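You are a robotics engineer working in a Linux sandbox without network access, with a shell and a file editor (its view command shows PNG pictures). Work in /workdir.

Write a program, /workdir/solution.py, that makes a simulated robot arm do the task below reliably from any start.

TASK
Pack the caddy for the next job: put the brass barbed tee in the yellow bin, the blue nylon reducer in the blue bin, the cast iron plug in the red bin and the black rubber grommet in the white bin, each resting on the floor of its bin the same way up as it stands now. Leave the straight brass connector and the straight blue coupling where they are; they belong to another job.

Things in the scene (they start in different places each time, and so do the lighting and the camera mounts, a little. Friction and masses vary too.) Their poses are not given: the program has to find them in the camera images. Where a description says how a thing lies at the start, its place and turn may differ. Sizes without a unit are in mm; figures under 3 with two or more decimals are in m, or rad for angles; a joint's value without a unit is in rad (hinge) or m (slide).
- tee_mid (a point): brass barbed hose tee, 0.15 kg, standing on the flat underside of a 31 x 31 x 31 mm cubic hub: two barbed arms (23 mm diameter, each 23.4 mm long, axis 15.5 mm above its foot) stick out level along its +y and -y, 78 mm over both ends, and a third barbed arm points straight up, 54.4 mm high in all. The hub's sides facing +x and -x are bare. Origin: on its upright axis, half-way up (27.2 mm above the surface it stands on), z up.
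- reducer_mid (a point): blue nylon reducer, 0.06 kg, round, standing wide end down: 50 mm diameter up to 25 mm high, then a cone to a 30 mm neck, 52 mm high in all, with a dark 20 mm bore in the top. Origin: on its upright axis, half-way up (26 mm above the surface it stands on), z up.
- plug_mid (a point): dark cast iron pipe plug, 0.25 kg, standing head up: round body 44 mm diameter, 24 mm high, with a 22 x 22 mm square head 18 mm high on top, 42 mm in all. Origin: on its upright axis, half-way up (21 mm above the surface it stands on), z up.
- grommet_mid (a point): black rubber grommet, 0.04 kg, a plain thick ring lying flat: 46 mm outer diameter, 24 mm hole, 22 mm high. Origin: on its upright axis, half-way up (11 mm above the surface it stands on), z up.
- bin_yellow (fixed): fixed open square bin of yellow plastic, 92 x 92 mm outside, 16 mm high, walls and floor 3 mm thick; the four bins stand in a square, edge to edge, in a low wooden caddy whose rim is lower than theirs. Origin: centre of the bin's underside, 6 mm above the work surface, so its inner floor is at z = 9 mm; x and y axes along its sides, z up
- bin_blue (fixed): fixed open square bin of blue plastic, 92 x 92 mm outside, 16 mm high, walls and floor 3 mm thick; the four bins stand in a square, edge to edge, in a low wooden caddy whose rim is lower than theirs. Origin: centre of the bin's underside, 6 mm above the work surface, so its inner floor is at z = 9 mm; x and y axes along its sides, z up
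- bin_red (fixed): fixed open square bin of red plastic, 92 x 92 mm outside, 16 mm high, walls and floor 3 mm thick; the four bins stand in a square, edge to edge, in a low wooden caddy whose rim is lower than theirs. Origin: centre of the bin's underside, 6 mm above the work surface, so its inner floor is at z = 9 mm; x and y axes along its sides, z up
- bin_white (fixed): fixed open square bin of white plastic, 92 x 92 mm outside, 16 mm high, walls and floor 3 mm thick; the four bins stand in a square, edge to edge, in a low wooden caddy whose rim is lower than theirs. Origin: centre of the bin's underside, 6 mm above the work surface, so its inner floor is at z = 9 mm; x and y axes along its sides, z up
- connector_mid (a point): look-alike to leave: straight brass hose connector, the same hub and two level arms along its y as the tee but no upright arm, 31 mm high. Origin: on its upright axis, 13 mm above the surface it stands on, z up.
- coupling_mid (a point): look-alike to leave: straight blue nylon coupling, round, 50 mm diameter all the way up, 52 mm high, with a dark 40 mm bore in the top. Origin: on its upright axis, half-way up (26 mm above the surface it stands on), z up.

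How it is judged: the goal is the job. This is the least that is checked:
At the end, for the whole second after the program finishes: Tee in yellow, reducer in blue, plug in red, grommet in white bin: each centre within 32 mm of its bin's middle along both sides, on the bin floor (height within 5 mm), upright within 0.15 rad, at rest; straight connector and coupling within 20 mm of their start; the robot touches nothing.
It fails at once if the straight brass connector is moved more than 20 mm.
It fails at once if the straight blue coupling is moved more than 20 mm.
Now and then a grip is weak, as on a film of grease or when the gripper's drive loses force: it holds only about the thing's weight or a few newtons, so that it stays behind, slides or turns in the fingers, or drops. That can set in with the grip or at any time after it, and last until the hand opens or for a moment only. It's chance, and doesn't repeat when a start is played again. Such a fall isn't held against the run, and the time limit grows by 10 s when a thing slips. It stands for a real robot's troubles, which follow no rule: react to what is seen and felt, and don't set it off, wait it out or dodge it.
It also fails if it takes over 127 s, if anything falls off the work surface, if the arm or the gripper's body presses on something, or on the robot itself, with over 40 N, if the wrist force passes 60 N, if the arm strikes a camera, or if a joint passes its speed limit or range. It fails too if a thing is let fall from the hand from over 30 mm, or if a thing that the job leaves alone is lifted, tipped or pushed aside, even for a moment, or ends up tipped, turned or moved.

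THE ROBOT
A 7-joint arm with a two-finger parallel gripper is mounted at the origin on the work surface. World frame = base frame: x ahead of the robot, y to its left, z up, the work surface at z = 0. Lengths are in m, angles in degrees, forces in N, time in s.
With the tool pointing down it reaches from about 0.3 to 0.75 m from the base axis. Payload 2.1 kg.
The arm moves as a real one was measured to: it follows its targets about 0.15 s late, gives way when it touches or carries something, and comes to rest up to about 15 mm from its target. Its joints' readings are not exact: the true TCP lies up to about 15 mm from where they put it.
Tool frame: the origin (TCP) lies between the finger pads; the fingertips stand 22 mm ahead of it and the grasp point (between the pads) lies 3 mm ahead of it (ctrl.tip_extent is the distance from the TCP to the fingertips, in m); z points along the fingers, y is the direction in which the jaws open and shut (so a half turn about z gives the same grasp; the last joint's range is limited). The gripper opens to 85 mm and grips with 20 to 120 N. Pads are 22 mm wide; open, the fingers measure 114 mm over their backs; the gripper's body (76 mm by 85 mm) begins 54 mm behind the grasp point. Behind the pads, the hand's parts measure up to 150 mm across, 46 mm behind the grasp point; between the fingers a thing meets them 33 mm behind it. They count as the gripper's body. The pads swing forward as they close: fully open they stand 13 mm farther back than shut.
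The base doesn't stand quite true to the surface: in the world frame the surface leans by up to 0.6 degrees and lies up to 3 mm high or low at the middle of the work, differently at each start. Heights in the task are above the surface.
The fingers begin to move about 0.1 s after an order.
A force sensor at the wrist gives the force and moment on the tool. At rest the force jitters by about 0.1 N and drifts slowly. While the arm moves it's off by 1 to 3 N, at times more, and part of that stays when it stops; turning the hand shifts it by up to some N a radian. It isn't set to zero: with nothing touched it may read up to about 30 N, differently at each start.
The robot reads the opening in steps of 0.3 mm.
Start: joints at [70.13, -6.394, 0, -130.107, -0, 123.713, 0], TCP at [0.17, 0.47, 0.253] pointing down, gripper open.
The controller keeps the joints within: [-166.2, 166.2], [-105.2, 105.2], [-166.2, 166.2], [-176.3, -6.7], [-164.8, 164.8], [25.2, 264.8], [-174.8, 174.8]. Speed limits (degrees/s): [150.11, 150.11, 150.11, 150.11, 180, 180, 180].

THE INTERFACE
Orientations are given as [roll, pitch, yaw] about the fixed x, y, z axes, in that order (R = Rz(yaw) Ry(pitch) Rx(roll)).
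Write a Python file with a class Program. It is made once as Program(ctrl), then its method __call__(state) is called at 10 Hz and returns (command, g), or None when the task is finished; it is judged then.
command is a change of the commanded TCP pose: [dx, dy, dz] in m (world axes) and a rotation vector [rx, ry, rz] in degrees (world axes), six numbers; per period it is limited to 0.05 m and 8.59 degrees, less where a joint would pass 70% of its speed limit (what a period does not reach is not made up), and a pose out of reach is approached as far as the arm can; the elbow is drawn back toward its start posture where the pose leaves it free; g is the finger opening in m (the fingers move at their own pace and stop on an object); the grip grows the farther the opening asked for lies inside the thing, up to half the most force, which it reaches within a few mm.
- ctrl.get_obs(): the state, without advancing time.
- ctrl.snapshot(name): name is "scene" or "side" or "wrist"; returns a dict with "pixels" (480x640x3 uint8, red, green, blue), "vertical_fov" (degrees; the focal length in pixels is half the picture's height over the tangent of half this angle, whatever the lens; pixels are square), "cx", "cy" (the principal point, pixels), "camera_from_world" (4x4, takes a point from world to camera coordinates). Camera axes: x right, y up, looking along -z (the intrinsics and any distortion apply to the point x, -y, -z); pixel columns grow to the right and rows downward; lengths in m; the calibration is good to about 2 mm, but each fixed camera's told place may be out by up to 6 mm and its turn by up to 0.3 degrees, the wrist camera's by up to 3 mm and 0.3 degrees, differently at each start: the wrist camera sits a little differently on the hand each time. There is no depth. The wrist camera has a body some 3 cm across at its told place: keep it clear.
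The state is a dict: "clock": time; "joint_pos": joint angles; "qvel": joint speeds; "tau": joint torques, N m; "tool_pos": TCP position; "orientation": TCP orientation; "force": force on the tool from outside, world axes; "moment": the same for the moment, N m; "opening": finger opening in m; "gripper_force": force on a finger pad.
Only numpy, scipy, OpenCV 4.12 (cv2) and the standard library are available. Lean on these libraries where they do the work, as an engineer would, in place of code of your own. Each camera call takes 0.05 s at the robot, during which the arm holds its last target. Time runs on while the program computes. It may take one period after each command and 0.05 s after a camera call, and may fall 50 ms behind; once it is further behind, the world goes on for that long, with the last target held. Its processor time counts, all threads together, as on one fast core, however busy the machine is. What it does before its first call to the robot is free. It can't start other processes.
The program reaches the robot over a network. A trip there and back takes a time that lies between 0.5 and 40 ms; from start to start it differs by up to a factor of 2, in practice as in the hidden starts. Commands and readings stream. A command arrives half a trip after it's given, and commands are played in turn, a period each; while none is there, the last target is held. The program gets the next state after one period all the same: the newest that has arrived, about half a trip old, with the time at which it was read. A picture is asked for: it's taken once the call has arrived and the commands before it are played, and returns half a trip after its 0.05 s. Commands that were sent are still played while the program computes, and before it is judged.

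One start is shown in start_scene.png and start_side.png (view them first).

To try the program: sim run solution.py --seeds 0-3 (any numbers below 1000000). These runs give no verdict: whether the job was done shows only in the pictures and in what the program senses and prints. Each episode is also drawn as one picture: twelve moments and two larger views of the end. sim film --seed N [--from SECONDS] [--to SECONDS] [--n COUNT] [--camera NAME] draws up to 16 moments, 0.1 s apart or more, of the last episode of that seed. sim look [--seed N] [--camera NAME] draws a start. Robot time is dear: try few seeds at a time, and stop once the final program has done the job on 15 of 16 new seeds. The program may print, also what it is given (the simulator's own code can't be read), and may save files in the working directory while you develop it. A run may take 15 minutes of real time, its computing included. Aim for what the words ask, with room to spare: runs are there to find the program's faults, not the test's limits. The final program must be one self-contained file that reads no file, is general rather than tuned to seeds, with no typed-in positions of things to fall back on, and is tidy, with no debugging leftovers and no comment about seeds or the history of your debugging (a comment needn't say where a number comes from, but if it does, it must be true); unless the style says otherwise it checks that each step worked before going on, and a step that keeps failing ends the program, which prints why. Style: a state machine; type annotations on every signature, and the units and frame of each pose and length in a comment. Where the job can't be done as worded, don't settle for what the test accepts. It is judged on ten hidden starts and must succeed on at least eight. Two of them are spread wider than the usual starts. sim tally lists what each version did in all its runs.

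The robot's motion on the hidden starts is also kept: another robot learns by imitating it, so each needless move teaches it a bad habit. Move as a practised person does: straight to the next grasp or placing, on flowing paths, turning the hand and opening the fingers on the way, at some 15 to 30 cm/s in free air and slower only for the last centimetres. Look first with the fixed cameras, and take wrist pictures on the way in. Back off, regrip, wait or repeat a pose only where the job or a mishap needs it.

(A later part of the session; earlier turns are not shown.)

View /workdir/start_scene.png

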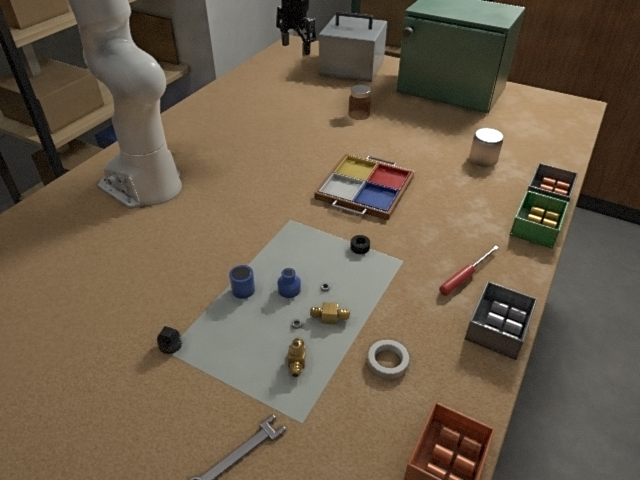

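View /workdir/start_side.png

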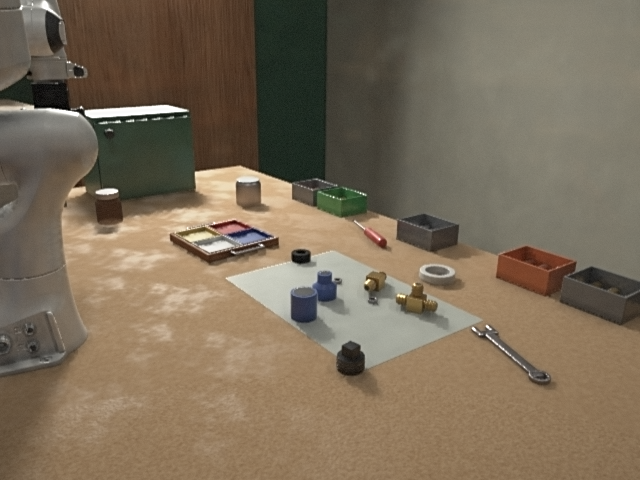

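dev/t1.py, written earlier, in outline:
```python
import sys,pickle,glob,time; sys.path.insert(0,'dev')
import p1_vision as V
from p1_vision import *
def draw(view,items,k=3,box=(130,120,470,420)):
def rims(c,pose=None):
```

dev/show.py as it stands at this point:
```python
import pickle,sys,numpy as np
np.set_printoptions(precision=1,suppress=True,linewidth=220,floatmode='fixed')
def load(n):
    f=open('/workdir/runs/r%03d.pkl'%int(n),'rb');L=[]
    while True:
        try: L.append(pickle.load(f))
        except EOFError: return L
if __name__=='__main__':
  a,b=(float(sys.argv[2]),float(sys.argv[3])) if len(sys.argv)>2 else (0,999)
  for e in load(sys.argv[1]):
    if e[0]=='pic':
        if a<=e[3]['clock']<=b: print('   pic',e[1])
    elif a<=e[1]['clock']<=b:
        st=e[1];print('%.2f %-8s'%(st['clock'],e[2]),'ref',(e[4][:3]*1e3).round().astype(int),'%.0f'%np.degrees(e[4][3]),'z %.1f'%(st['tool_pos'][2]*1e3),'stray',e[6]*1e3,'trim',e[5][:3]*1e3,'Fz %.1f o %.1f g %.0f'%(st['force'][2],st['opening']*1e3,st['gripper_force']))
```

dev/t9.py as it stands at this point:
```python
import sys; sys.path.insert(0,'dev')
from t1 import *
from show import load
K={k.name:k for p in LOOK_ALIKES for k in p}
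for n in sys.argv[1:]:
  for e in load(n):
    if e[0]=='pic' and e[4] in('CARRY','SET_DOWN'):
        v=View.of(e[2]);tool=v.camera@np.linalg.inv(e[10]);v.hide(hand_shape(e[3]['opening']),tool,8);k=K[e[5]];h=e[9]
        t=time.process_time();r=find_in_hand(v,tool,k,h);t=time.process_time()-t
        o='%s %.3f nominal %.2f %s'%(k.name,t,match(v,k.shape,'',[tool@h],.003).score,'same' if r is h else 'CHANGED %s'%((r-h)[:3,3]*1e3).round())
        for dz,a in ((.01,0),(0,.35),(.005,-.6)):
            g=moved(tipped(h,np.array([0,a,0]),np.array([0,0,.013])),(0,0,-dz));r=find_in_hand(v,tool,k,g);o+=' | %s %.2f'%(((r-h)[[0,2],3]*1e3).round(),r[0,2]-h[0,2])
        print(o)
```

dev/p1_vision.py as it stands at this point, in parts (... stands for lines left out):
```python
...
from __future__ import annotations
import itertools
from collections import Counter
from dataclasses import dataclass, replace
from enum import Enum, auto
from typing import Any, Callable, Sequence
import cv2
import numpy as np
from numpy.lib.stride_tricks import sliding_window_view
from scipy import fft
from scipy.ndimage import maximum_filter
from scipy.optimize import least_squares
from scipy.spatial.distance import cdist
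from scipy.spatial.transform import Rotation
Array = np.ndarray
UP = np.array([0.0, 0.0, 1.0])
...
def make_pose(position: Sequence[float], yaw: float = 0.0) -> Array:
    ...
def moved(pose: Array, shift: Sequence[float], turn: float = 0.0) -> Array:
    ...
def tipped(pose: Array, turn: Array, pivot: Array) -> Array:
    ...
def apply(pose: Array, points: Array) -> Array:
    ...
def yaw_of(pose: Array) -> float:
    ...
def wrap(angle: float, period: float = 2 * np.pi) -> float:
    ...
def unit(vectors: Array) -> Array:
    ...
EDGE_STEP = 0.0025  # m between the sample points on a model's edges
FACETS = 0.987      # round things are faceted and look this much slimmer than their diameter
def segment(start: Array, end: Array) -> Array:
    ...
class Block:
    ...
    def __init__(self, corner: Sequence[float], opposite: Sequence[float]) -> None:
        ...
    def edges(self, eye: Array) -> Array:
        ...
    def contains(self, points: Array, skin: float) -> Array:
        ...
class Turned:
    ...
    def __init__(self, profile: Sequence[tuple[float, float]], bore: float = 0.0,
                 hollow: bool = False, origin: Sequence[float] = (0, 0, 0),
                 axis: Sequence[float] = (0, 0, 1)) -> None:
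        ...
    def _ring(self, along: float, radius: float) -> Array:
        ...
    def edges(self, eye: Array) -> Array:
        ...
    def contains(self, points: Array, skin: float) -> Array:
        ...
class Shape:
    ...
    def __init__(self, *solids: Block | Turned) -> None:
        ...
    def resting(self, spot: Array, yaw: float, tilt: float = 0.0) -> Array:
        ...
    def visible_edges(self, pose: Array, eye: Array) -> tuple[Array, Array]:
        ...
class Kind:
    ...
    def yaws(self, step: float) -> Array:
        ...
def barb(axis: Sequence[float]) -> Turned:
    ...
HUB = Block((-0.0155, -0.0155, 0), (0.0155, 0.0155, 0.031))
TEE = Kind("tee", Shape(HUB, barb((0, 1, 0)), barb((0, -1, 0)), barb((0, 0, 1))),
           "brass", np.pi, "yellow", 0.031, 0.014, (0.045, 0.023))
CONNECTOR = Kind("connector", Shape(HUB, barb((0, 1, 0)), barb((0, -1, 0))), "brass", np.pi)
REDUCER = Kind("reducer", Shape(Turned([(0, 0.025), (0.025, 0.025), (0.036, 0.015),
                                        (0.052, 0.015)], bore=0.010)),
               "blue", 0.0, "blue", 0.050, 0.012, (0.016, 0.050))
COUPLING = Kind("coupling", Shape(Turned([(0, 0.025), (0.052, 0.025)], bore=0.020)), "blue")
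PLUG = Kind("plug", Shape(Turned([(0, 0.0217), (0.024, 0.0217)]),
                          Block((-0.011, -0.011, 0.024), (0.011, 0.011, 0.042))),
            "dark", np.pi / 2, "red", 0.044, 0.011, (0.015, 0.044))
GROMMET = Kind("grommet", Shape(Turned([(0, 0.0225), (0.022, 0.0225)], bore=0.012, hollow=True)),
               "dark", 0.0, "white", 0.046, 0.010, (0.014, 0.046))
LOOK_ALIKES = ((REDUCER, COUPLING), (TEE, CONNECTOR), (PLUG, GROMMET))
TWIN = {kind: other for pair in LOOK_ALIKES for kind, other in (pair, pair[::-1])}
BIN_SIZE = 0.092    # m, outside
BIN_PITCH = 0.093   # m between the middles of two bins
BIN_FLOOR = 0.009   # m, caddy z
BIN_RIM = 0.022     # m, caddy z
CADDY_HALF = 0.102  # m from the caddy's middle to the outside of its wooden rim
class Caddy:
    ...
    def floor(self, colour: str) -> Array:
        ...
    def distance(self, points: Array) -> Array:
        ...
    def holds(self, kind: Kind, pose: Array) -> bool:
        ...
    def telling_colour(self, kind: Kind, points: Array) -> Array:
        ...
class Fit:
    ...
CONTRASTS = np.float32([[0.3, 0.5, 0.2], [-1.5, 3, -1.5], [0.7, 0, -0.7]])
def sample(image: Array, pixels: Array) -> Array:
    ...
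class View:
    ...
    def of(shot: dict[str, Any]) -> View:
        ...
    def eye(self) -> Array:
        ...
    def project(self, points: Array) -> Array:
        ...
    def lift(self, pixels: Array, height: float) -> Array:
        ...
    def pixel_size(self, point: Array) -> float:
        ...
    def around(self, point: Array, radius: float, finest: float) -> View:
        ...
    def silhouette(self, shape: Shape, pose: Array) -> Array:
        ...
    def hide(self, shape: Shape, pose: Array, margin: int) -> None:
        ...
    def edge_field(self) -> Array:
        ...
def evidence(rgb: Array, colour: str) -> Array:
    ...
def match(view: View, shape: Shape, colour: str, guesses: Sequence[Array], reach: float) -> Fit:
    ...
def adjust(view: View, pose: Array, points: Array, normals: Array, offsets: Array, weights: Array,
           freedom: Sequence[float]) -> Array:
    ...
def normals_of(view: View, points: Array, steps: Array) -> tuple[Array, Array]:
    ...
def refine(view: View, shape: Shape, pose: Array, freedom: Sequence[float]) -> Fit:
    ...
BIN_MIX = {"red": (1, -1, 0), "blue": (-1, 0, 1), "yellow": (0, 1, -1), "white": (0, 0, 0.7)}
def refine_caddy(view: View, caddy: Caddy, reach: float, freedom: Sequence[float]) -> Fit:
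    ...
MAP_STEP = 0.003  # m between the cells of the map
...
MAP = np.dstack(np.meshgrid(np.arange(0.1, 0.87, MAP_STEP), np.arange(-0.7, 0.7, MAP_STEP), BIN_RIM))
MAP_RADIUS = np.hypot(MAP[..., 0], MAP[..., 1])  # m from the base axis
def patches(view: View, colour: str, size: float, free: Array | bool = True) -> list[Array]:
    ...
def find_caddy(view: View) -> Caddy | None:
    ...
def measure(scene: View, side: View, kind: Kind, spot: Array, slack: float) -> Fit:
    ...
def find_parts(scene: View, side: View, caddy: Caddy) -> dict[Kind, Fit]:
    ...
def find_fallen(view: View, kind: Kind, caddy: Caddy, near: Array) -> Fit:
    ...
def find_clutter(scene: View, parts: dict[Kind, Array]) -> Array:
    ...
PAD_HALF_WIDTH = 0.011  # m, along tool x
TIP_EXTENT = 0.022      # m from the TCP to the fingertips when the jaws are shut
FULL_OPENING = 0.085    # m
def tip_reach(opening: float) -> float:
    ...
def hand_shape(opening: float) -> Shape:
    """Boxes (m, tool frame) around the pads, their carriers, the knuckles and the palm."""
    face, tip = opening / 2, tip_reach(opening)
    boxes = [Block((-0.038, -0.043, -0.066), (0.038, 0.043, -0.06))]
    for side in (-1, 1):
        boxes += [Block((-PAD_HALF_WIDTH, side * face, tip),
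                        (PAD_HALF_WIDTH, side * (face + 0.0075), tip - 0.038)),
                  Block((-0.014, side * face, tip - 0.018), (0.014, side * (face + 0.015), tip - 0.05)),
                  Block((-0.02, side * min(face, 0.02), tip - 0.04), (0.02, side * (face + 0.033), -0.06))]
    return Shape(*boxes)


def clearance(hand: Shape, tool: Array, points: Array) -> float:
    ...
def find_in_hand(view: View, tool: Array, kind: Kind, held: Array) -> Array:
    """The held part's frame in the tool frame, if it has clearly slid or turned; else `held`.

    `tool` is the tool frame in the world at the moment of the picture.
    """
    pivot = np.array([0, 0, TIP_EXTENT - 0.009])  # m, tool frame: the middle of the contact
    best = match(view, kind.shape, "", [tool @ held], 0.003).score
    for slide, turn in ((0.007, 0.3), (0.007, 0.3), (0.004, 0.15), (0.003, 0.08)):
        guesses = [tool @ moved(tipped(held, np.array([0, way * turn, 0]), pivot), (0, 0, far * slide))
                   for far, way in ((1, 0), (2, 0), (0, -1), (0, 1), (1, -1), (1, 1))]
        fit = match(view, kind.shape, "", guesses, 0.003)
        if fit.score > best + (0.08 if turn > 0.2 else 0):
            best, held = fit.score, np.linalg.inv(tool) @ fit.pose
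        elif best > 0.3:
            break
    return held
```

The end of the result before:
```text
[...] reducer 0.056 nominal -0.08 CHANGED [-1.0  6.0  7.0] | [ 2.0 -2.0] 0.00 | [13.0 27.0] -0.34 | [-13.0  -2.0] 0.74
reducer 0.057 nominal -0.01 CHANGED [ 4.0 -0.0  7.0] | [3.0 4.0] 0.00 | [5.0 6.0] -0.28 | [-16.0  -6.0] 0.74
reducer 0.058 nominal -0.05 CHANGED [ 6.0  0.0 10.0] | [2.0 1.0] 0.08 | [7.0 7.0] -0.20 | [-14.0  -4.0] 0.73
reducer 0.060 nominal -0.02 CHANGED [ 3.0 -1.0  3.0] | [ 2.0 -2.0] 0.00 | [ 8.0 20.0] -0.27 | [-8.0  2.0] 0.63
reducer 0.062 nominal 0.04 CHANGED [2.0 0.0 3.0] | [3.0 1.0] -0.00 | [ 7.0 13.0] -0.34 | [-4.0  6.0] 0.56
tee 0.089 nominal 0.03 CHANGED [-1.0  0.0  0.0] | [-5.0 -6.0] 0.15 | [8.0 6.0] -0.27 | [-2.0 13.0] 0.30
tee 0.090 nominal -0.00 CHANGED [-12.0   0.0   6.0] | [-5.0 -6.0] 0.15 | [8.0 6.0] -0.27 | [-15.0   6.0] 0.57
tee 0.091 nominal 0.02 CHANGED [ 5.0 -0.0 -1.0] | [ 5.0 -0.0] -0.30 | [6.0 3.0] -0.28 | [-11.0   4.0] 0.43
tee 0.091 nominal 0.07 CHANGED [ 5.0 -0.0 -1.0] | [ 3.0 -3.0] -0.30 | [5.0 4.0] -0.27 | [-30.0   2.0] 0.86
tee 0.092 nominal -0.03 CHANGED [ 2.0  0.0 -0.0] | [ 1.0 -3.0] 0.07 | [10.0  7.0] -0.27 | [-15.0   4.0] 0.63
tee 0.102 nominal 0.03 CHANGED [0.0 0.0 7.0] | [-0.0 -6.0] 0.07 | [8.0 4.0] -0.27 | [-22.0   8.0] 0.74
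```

```bash
cd /workdir; cat > dev/t10.py <<'E'
import sys; sys.path.insert(0,'dev')
from t1 import *
from show import load
K={k.name:k for p in LOOK_ALIKES for k in p};ims=[]
for n in sys.argv[1:]:
  for e in [e for e in load(n) if e[0]=='pic' and e[4] in('CARRY','SET_DOWN')][1::2]:
        v=View.of(e[2]);tool=v.camera@np.linalg.inv(e[10]);v.hide(hand_shape(e[3]['opening']),tool,8);k=K[e[5]];h=e[9]
        v.rgb=np.clip(v.rgb*1.4+(v.usable==0)[...,None]*np.float32((0,0,50)),0,255)
        ims.append(draw(v,[('',k.shape.visible_edges(tool@h,v.eye)[0])],2,(190,200,430,460)))
cv2.imwrite('pics/w.png',np.vstack([np.hstack(ims[i:i+4]) for i in range(0,len(ims),4)]))
E
python3 dev/t10.py 1 2
```

View /workdir/pics/w.png

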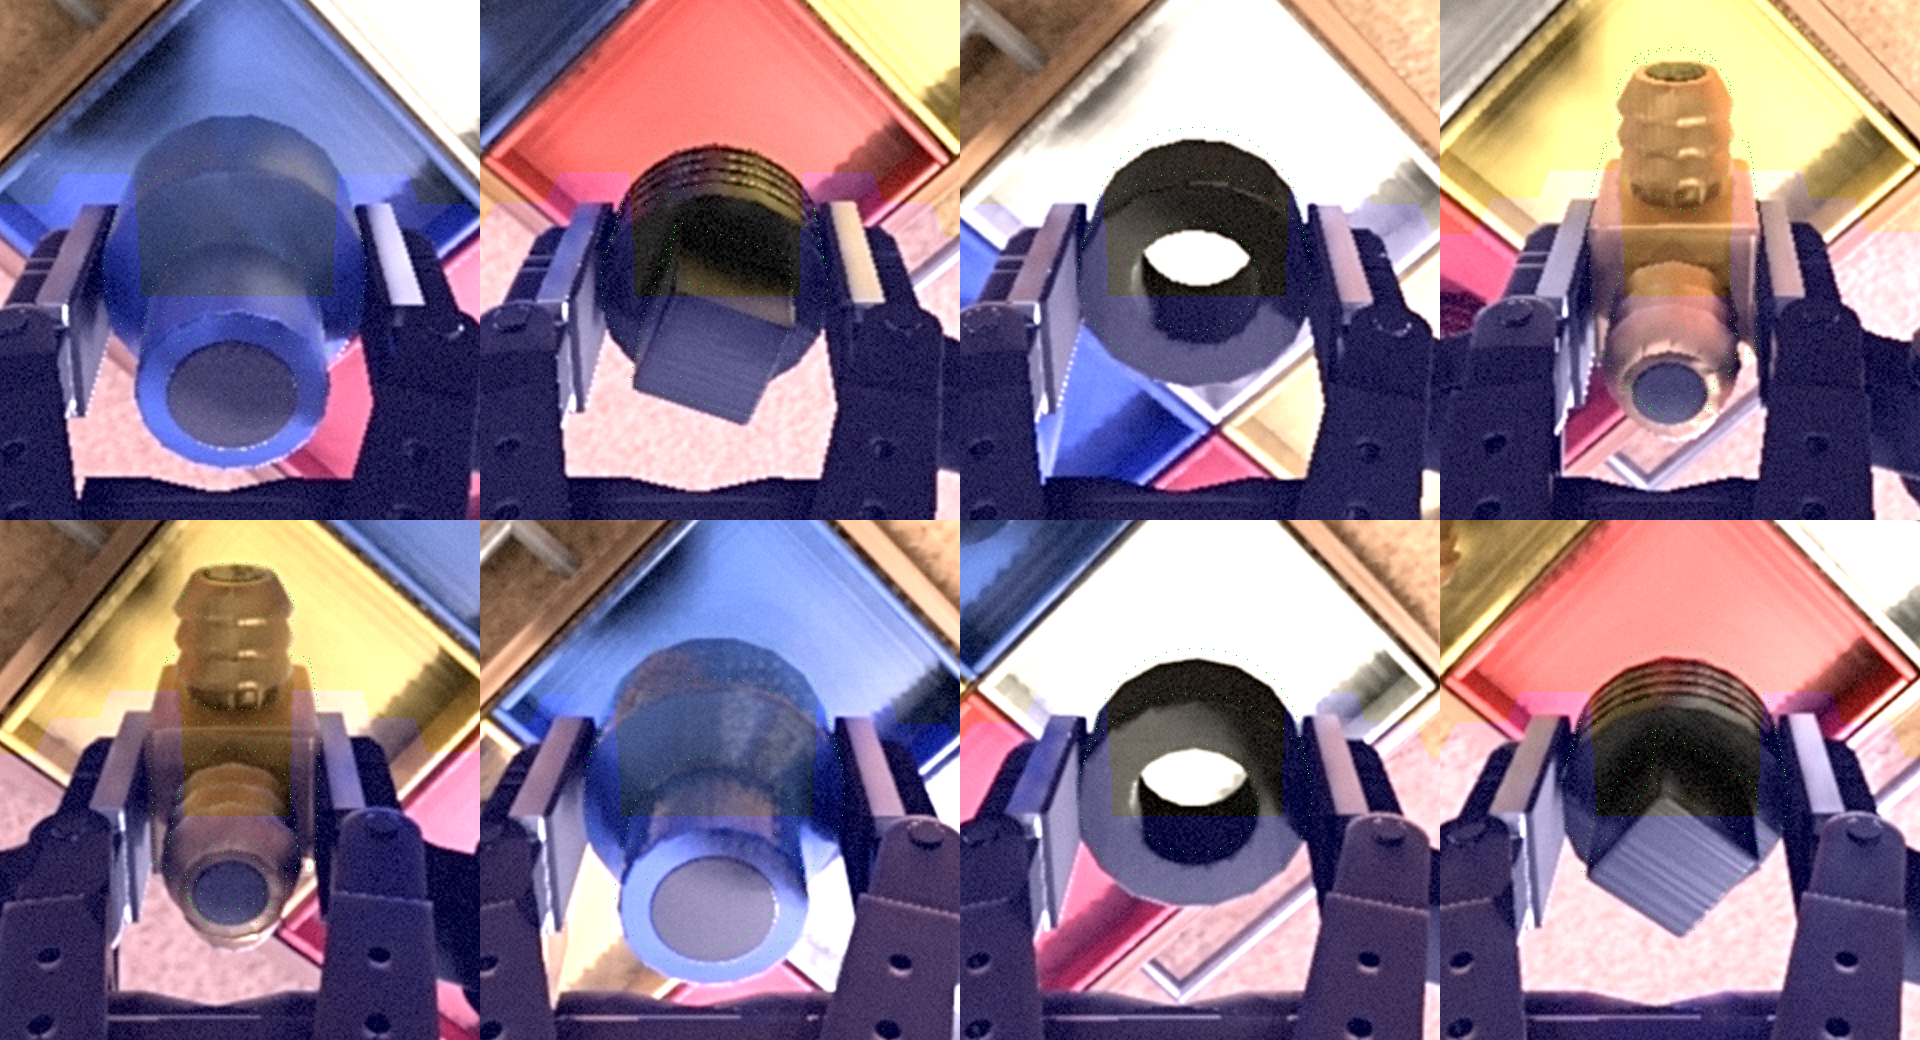

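```bash
cd /workdir; python3 - <<'E'
s=open('dev/p1_vision.py').read()
s=s.replace("Block((-0.038, -0.043, -0.066), (0.038, 0.043, -0.06))","Block((-0.018, -0.043, -0.066), (0.018, 0.043, -0.058))")
s=s.replace("Block((-0.02, side * min(face, 0.02), tip - 0.04), (0.02, side * (face + 0.033), -0.06))","Block((-0.02, side * (0.6 * face + 0.004), tip - 0.043),\n                        (0.02, side * (face + 0.033), -0.06))")
open('dev/p1_vision.py','w').write(s)
E
sed -i "s/v.hide(hand_shape(e\[3\]\['opening'\]),tool,8);//" dev/t9.py;  python3 dev/t9.py 1 2 4 | sort;  python3 dev/t10.py 1
```

View /workdir/pics/w.png

```text
grommet 0.012 nominal 0.49 same | [ 2.0 -3.0] -0.30 | [ 5.0 -1.0] -0.34 | [2.0 2.0] -0.00
grommet 0.012 nominal 0.54 same | [ 3.0 -4.0] -0.30 | [ 5.0 -1.0] -0.34 | [5.0 2.0] -0.07
grommet 0.013 nominal 0.55 same | [ 3.0 -3.0] -0.30 | [ 5.0 -1.0] -0.34 | [2.0 2.0] -0.00
grommet 0.013 nominal 0.62 same | [ 3.0 -4.0] -0.30 | [ 5.0 -1.0] -0.34 | [5.0 1.0] -0.07
grommet 0.014 nominal 0.71 same | [ 3.0 -4.0] -0.30 | [ 5.0 -1.0] -0.34 | [-1.0 -5.0] -0.00
grommet 0.016 nominal 0.66 same | [ 3.0 -4.0] -0.30 | [ 5.0 -1.0] -0.34 | [6.0 1.0] -0.15
plug 0.015 nominal 0.51 same | [3.0 4.0] 0.00 | [ 2.0 -0.0] -0.05 | [-5.0 -6.0] 0.36
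plug 0.016 nominal 0.47 same | [  0.0 -10.0] 0.00 | [ 2.0 -0.0] -0.05 | [4.0 2.0] -0.00
plug 0.016 nominal 0.53 same | [ 0.0 -3.0] -0.00 | [ 4.0 -0.0] -0.05 | [4.0 2.0] -0.00
plug 0.017 nominal 0.43 same | [ -1.0 -11.0] -0.30 | [ 5.0 -1.0] -0.34 | [7.0 6.0] -0.00
plug 0.017 nominal 0.52 same | [ -1.0 -10.0] -0.30 | [4.0 0.0] -0.05 | [ 6.0 10.0] 0.07
plug 0.026 nominal 0.57 same | [3.0 4.0] -0.00 | [ 2.0 -0.0] -0.05 | [7.0 6.0] -0.08
reducer 0.019 nominal 0.54 same | [ 2.0 -3.0] 0.00 | [ 4.0 -0.0] -0.05 | [-8.0  2.0] 0.30
reducer 0.019 nominal 0.56 same | [ 2.0 -3.0] 0.00 | [ 4.0 -0.0] -0.05 | [-6.0  2.0] 0.30
reducer 0.019 nominal 0.72 same | [ 2.0 -3.0] -0.00 | [ 4.0 -0.0] -0.05 | [-7.0  2.0] 0.30
reducer 0.019 nominal 0.77 same | [ 2.0 -3.0] 0.00 | [ 4.0 -0.0] -0.05 | [-9.0 -9.0] 0.56
reducer 0.021 nominal 0.76 same | [  0.0 -10.0] 0.00 | [ 4.0 -0.0] -0.05 | [-7.0  2.0] 0.30
reducer 0.021 nominal 0.79 same | [ 2.0 -3.0] -0.00 | [4.0 0.0] -0.05 | [-9.0 -9.0] 0.56
tee 0.029 nominal 0.80 same | [ 2.0 -3.0] -0.00 | [ 4.0 -0.0] -0.05 | [-8.0  1.0] 0.30
tee 0.031 nominal 0.69 same | [ 3.0 -3.0] -0.00 | [4.0 0.0] -0.05 | [6.0 2.0] -0.00
tee 0.031 nominal 0.74 same | [ 2.0 -3.0] 0.00 | [4.0 0.0] -0.05 | [4.0 2.0] -0.00
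tee 0.032 nominal 0.69 same | [ 0.0 -3.0] 0.00 | [ 4.0 -0.0] -0.05 | [4.0 2.0] 0.00
tee 0.034 nominal 0.75 same | [ 2.0 -3.0] 0.00 | [4.0 0.0] -0.05 | [4.0 2.0] -0.00
tee 0.035 nominal 0.58 same | [ 2.0 -3.0] 0.00 | [ 7.0 -2.0] -0.34 | [-6.0  2.0] 0.30
```

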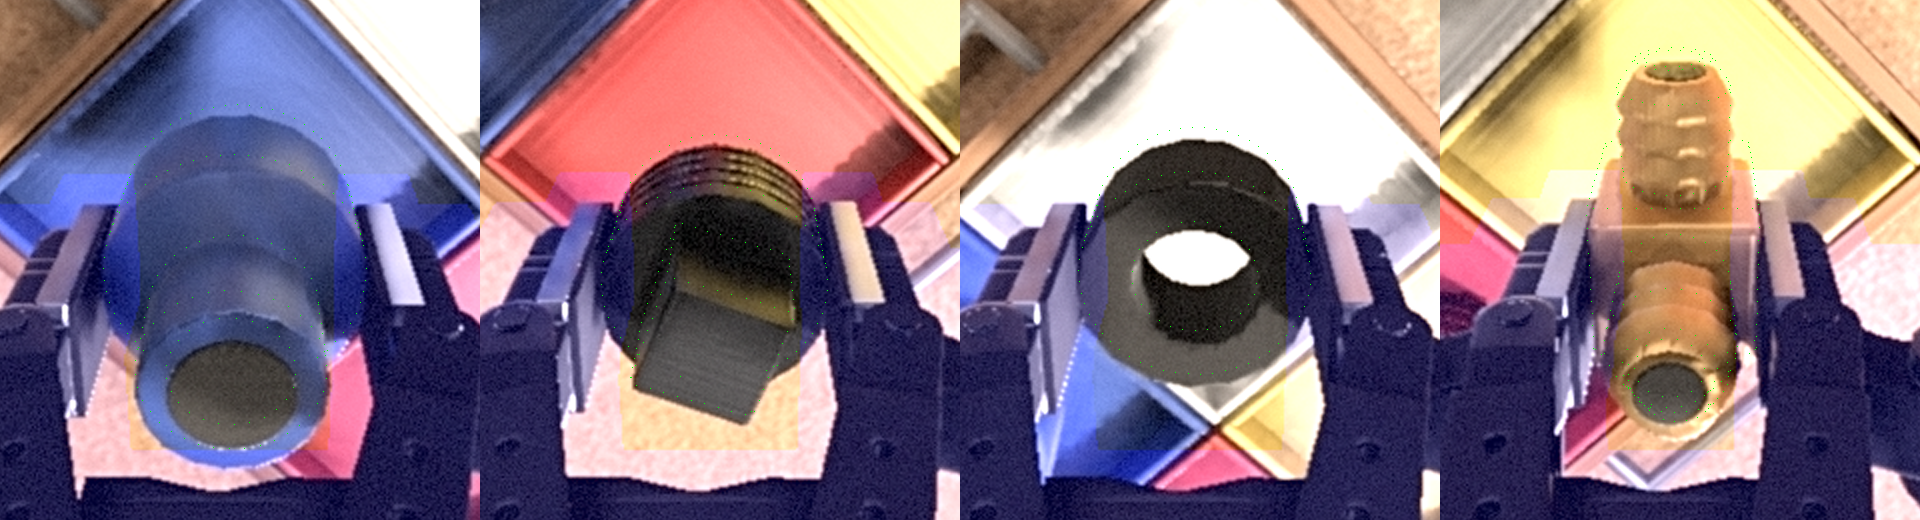

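```bash
cd /workdir; python3 - <<'E'
s=open('dev/p1_vision.py').read()
a=s.index("    pivot = np.array([0, 0, TIP_EXTENT - 0.009])")
s=s[:a]+'''    bare = replace(view, usable=np.ones_like(view.usable))  # the part is in front of the fingers
    pivot = np.array([0, 0, TIP_EXTENT - 0.009])  # m, tool frame: the middle of the contact

    def best_of(slides: Sequence[float], turns: Sequence[float]) -> Fit:
        """Best fit among slides (m) along the fingers and turns (rad) about the jaws' axis."""
        return match(bare, kind.shape, "", [
            tool @ moved(tipped(held, np.array([0, turn, 0]), pivot), (0, 0, slide))
            for slide in slides for turn in turns], 0.003)

    unmoved = best_of([0], [0]).score
    if unmoved > 0.4 and unmoved > max(best_of([0.008], [0]).score, best_of([0], [-0.25, 0.25]).score):
        return held
    fit = best_of(np.linspace(-0.003, 0.015, 7), np.linspace(-0.75, 0.75, 11))
    return np.linalg.inv(tool) @ fit.pose if fit.score > max(unmoved + 0.15, 0.4) else held

'''
open('dev/p1_vision.py','w').write(s)
E
python3 dev/t9.py 1 2 4 | sort
cat > dev/mk.sh <<'E'
cd /workdir; cat dev/p1_vision.py dev/p2_control.py > solution.py; cat solution.py dev/p3_log.py > dev/try.py; [ -n "$1" ] && echo "DROPS.update($1)" >> dev/try.py; true
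E
sh dev/mk.sh; sim run dev/try.py --seeds 5-7 | grep -v "drawn"
```

```text
grommet 0.010 nominal 0.66 same | [ 5.0 -2.0] -0.30 | [ 5.0 -1.0] -0.34 | [ 2.0 -4.0] -0.15
grommet 0.010 nominal 0.71 same | [ 5.0 -2.0] -0.30 | [ 5.0 -1.0] -0.34 | [ 0.0 -4.0] -0.15
grommet 0.102 nominal 0.62 same | [  0.0 -10.0] 0.00 | [ 5.0 -1.0] -0.34 | [ 2.0 -4.0] -0.15
grommet 0.104 nominal 0.54 same | [ 0.0 -8.0] -0.30 | [ 5.0 -1.0] -0.34 | [ 2.0 -4.0] -0.15
grommet 0.110 nominal 0.55 same | [ 3.0 -1.0] -0.30 | [ 5.0 -1.0] -0.34 | [ 2.0 -1.0] -0.15
grommet 0.112 nominal 0.49 same | [ 2.0 -4.0] -0.30 | [ 5.0 -1.0] -0.34 | [ 0.0 -4.0] -0.15
plug 0.013 nominal 0.43 same | [3.0 2.0] 0.00 | [ 5.0 -1.0] -0.34 | [-9.0 -8.0] 0.56
plug 0.013 nominal 0.51 same | [2.0 2.0] 0.00 | [ 2.0 -0.0] -0.05 | [ 0.0 -1.0] 0.00
plug 0.013 nominal 0.52 same | [ -1.0 -10.0] -0.15 | [ 5.0 -1.0] -0.34 | [ 0.0 -4.0] 0.00
plug 0.013 nominal 0.53 same | [  0.0 -10.0] 0.00 | [ 4.0 -0.0] -0.05 | [ 0.0 -7.0] -0.15
plug 0.014 nominal 0.47 same | [  0.0 -10.0] 0.00 | [ 5.0 -2.0] -0.34 | [ 0.0 -7.0] -0.15
plug 0.014 nominal 0.57 same | [3.0 5.0] -0.00 | [4.0 3.0] -0.05 | [0.0 2.0] 0.00
reducer 0.014 nominal 0.77 same | [ 3.0 -1.0] 0.00 | [-0.0 -0.0] 0.10 | [-3.0 -2.0] 0.15
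reducer 0.015 nominal 0.54 same | [ 3.0 -1.0] 0.00 | [-2.0  0.0] 0.10 | [ 0.0 -4.0] 0.00
reducer 0.015 nominal 0.56 same | [1.0 5.0] 0.15 | [2.0 3.0] 0.10 | [ 0.0 -4.0] 0.00
reducer 0.015 nominal 0.76 same | [  0.0 -10.0] 0.00 | [-0.0 -0.0] 0.10 | [ 0.0 -4.0] 0.00
reducer 0.016 nominal 0.72 same | [  0.0 -10.0] 0.00 | [-0.0 -0.0] 0.10 | [-10.0  -8.0] 0.57
reducer 0.030 nominal 0.79 same | [  0.0 -10.0] 0.00 | [-0.0 -0.0] 0.10 | [-9.0 -9.0] 0.56
tee 0.020 nominal 0.69 same | [ 3.0 -4.0] -0.00 | [ 4.0 -3.0] -0.05 | [ 0.0 -7.0] 0.00
tee 0.021 nominal 0.69 same | [ 2.0 -1.0] 0.00 | [-1.0  3.0] 0.10 | [ 0.0 -4.0] 0.00
tee 0.021 nominal 0.80 same | [-2.0 -7.0] -0.00 | [ 3.0 -3.0] -0.05 | [ 0.0 -4.0] 0.00
tee 0.022 nominal 0.74 same | [ 2.0 -4.0] 0.00 | [ 1.0 -0.0] 0.10 | [ 0.0 -7.0] 0.00
tee 0.023 nominal 0.75 same | [ 3.0 -1.0] 0.00 | [ 7.0 -2.0] -0.34 | [ 0.0 -7.0] 0.00
tee 0.026 nominal 0.58 same | [ 3.0 -1.0] 0.00 | [ 7.0 -2.0] -0.34 | [ 0.0 -7.0] 0.00
seed 5: ran (34.36 s, 0.91 s of it while the program computed)
  peaks (forces smoothed over 0.04 s; joint_speed as a share of its limit): {'wrist_N': 20.2, 'joint_speed': 0.32}
  printed:
    log r005
    0.1 plug yaw 70 room 44 lift 0 [547. -55.   0.] tilt 0
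      part plug [-0.4 -6.7  4.9] 1.38 0.70 own/twin [1.28 1.27] 
      part plug [-0.4 -0.6 -1.9] 1.04 0.73 own/twin [1.03 1.  ] 
      caddy [0. 0. 0.] 0.9 inhand [0.45 0.54] MISSED
      caddy [ 2.8  2.3 -0.2] 2.4 inhand [0.55 0.68] 
    The plug touched down too early.
      contact [-1.5 -1.3  7. ] 10 N held [ 0.7  0.  28.4]
      caddy [-0.3  0.3  1.4] 2.4 inhand [0.65 0.73] 
      caddy [-0.1 -0.   0.6] 2.4 inhand [0.65 0.71] 
      contact [-1.  -1.7  5. ] 9 N held [ 0.7  0.  28.4]
      check [ 1.3  0.  -1.8] tilt 0.9 0.82 0.73
    8.5 reducer yaw 41 room 49 lift 0 [ 445. -160.    3.] tilt 0
      part reducer [-1.   1.4 -4.8] 1.83 0.81 own/twin [1.89 1.11] 
      part reducer [-1.3  1.7  0.3] 1.70 0.84 own/twin [1.71 1.02] 
      caddy [ 1.3 -0.4  2. ] 5.5 inhand [0.82 0.23] 
      caddy [ 1.5 -0.1 -0.9] 8.1 inhand [0.82 0.23] 
      contact [-0.4  0.3 -2.8] 16 N held [ 2.7  0.  29.2]
      check [ 2.8  1.2 -1.9] tilt 0.6 0.82 0.81
    15.7 tee yaw 12 room 52 lift 0 [ 521. -259.   -1.] tilt 0
      part tee [-0.2 -3.3 -1.2] 1.23 0.68 own/twin [1.25 0.89] 
      part tee [-1.9  2.1 -0.8] 1.01 0.72 own/twin [1.05 0.8 ] 
      caddy [ 0.2 -3.4 -2.6] 10.4 inhand [0.78 0.1 ] 
      caddy [1.2 0.4 1.2] 10.9 inhand [0.77 0.1 ] 
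      contact [-2.5 -1.1 -2.7] 5 N held [ 1.   0.  32.8]
      check [ 1.4 -1.6  0.3] tilt 2.0 0.55 0.74
    24.1 grommet yaw 41 room 1000 lift 0 [ 569. -369.   -3.] tilt 0
      part grommet [-1.4 -3.7  4.5] 1.60 0.85 own/twin [1.6] 
      part grommet [-1.1  1.4 -2.3] 1.55 0.89 own/twin [1.55] 
      caddy [-4.2 -0.4 -4.1] 6.1 inhand [0.81 0.36] 
      caddy [1.  0.8 0.6] 7.7 inhand [0.84 0.43] 
      contact [-2.5 -0.2 -1.1] 7 N held [ 1.3  0.  27.4]
      check [-1.5  0.3  2. ] tilt 0.4 0.85 0.90
    All four parts stand in their bins.
seed 6: ran (28.17 s, 0.52 s of it while the program computed)
  peaks (forces smoothed over 0.04 s; joint_speed as a share of its limit): {'wrist_N': 12.11, 'joint_speed': 0.34}
  printed:
    log r006
    0.1 plug yaw 70 room 35 lift 0 [601. -47.   0.] tilt 0
      part plug [  2.2 -12.9   9.9] 1.50 0.69 own/twin [1.4  1.31] 
      part plug [-1.3 -1.2 -0.5] 1.38 0.76 own/twin [1.43 1.29] 
      caddy [-0.1  0.2 -4.9] 4.8 inhand [0.19 0.33] 
      caddy [1.5 0.1 1.6] 7.4 inhand [0.35 0.48] 
      contact [-3.7 -0.4  3.2] 6 N held [-0.1  0.  28.8]
      check [-1.3  0.3  2.7] tilt 1.1 0.81 0.74
    7.3 reducer yaw 43 room 59 lift 0 [718. -71.   9.] tilt 0
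      part reducer [ 1.5 -0.8 -1.6] 1.69 0.83 own/twin [1.72 0.9 ] 
      part reducer [-2.4  0.3 -0.2] 1.61 0.78 own/twin [1.66 0.86] 
      caddy [ 2.  -2.9  0.5] 11.0 inhand [0.77 0.33] 
      caddy [1.7 1.6 2. ] 10.6 inhand [0.75 0.33] 
      contact [-1.5 -0.2 -1.6] 5 N held [-0.5  0.  29.7]
      check [-0.1 -0.3 -1.3] tilt 0.9 0.71 0.77
    13.0 grommet yaw 43 room 63 lift 0 [467. -90.   8.] tilt 0
      part grommet [3.2 1.5 3. ] 1.53 0.98 own/twin [1.53] 
      part grommet [-2.2  2.4 -3.4] 1.45 0.91 own/twin [1.45] 
      caddy [-5.2  4.5 -2.2] 1.6 inhand [0.4  0.18] 
    The grommet has shifted in the fingers.
      caddy [ 1.2 -0.1 -0. ] 2.5 inhand [0.47 0.24] 
      contact [-6.7 -1.1  5.8] 19 N held [ 3.8 -1.3 23.5]
      check [-1.1  1.   2. ] tilt 1.4 0.80 0.93
    18.2 tee yaw -24 room 1000 lift 0 [ 676. -263.    7.] tilt 0
      part tee [-2.4 -5.4 -9.2] 0.79 0.65 own/twin [0.87 0.72] 
      part tee [ 0.9  0.3 -1.2] 0.90 0.67 own/twin [0.9  0.68] 
    The tee has shifted in the fingers.
      caddy [ 2.  -2.4  1.7] 6.5 inhand [0.48 0.24] 
      caddy [0.8 2.  2.1] 7.9 inhand [0.7  0.42] 
      contact [ -0.4  -1.3 -11.6] 8 N held [ 0.1  0.  30.3]
      check [-5.  -7.8 -3.6] tilt 1.8 0.69 0.71
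    All four parts stand in their bins.
seed 7: ran (30.01 s, 0.55 s of it while the program computed)
  peaks (forces smoothed over 0.04 s; joint_speed as a share of its limit): {'wrist_N': 12.6, 'joint_speed': 0.28}
  printed:
    log r007
    0.1 reducer yaw 20 room 31 lift 0 [484. -61.  -0.] tilt 0
      part reducer [  6.6 -10.3   3.1] 1.89 0.80 own/twin [1.9  0.95] 
      part reducer [-3.5 -0.4 -0.3] 1.66 0.82 own/twin [1.71 1.01] 
      caddy [-0.4 -2.1  1.6] 6.9 inhand [0.76 0.31] 
      caddy [ 2.4 -0.3  0.3] 8.1 inhand [0.77 0.33] 
      contact [-2.4 -0.5 -0.2] 7 N held [ 1.9  0.  28. ]
      check [ 1.6 -1.7  1.2] tilt 0.7 0.64 0.75
    7.8 grommet yaw 40 room 38 lift 0 [562. -90.   3.] tilt 0
      part grommet [ 1.7 -2.7  3.4] 1.55 0.88 own/twin [1.5  1.21] 
      part grommet [-1.6  0.3 -1.4] 1.49 0.89 own/twin [1.48 1.23] 
      caddy [1.2 0.3 1.9] 6.5 inhand [0.56 0.35] 
      caddy [1.3 3.5 0.4] 7.2 inhand [0.59 0.39] 
      contact [-1.2 -0.2 -1.4] 8 N held [ 2.2  0.  27. ]
      check [ 1.2 -0.5 -1.7] tilt 2.1 0.75 0.87
    13.2 tee yaw 63 room 46 lift 0 [ 500. -266.    5.] tilt 0
      part tee [-0.4  1.2 -2.9] 1.11 0.73 own/twin [1.2  0.83] 
      part tee [-2.1  0.9 -0.2] 1.06 0.76 own/twin [1.08 0.91] 
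      caddy [ -5.4   9.3 -28.7] 2.6 inhand [0.76 0.15] 
      caddy [ 2.5 -9.7 27.6] 3.4 inhand [0.75 0.1 ] 
      contact [-1.4  8.4 -1.8] 4 N held [ 0.4  0.  33. ]
      check [ 3.4  1.7 -0.4] tilt 1.3 0.58 0.70
    20.0 plug yaw 40 room 1000 lift 0 [ 520. -443.    2.] tilt 0
      part plug [-4.3 -2.1  5.2] 1.35 0.71 own/twin [1.35] 
      part plug [-1.  -0.4 -1.4] 1.30 0.74 own/twin [1.3] 
      caddy [ 2.8 -4.9 -0.4] 10.6 inhand [0.33 0.38] 
      caddy [1.2 0.7 2.3] 11.1 inhand [0.41 0.2 ] 
      contact [-0.2  0.3  1.7] 5 N held [ 0.9  0.  28.2]
      check [3.6 1.1 0.7] tilt 0.7 0.91 0.73
    All four parts stand in their bins.
3 run
```

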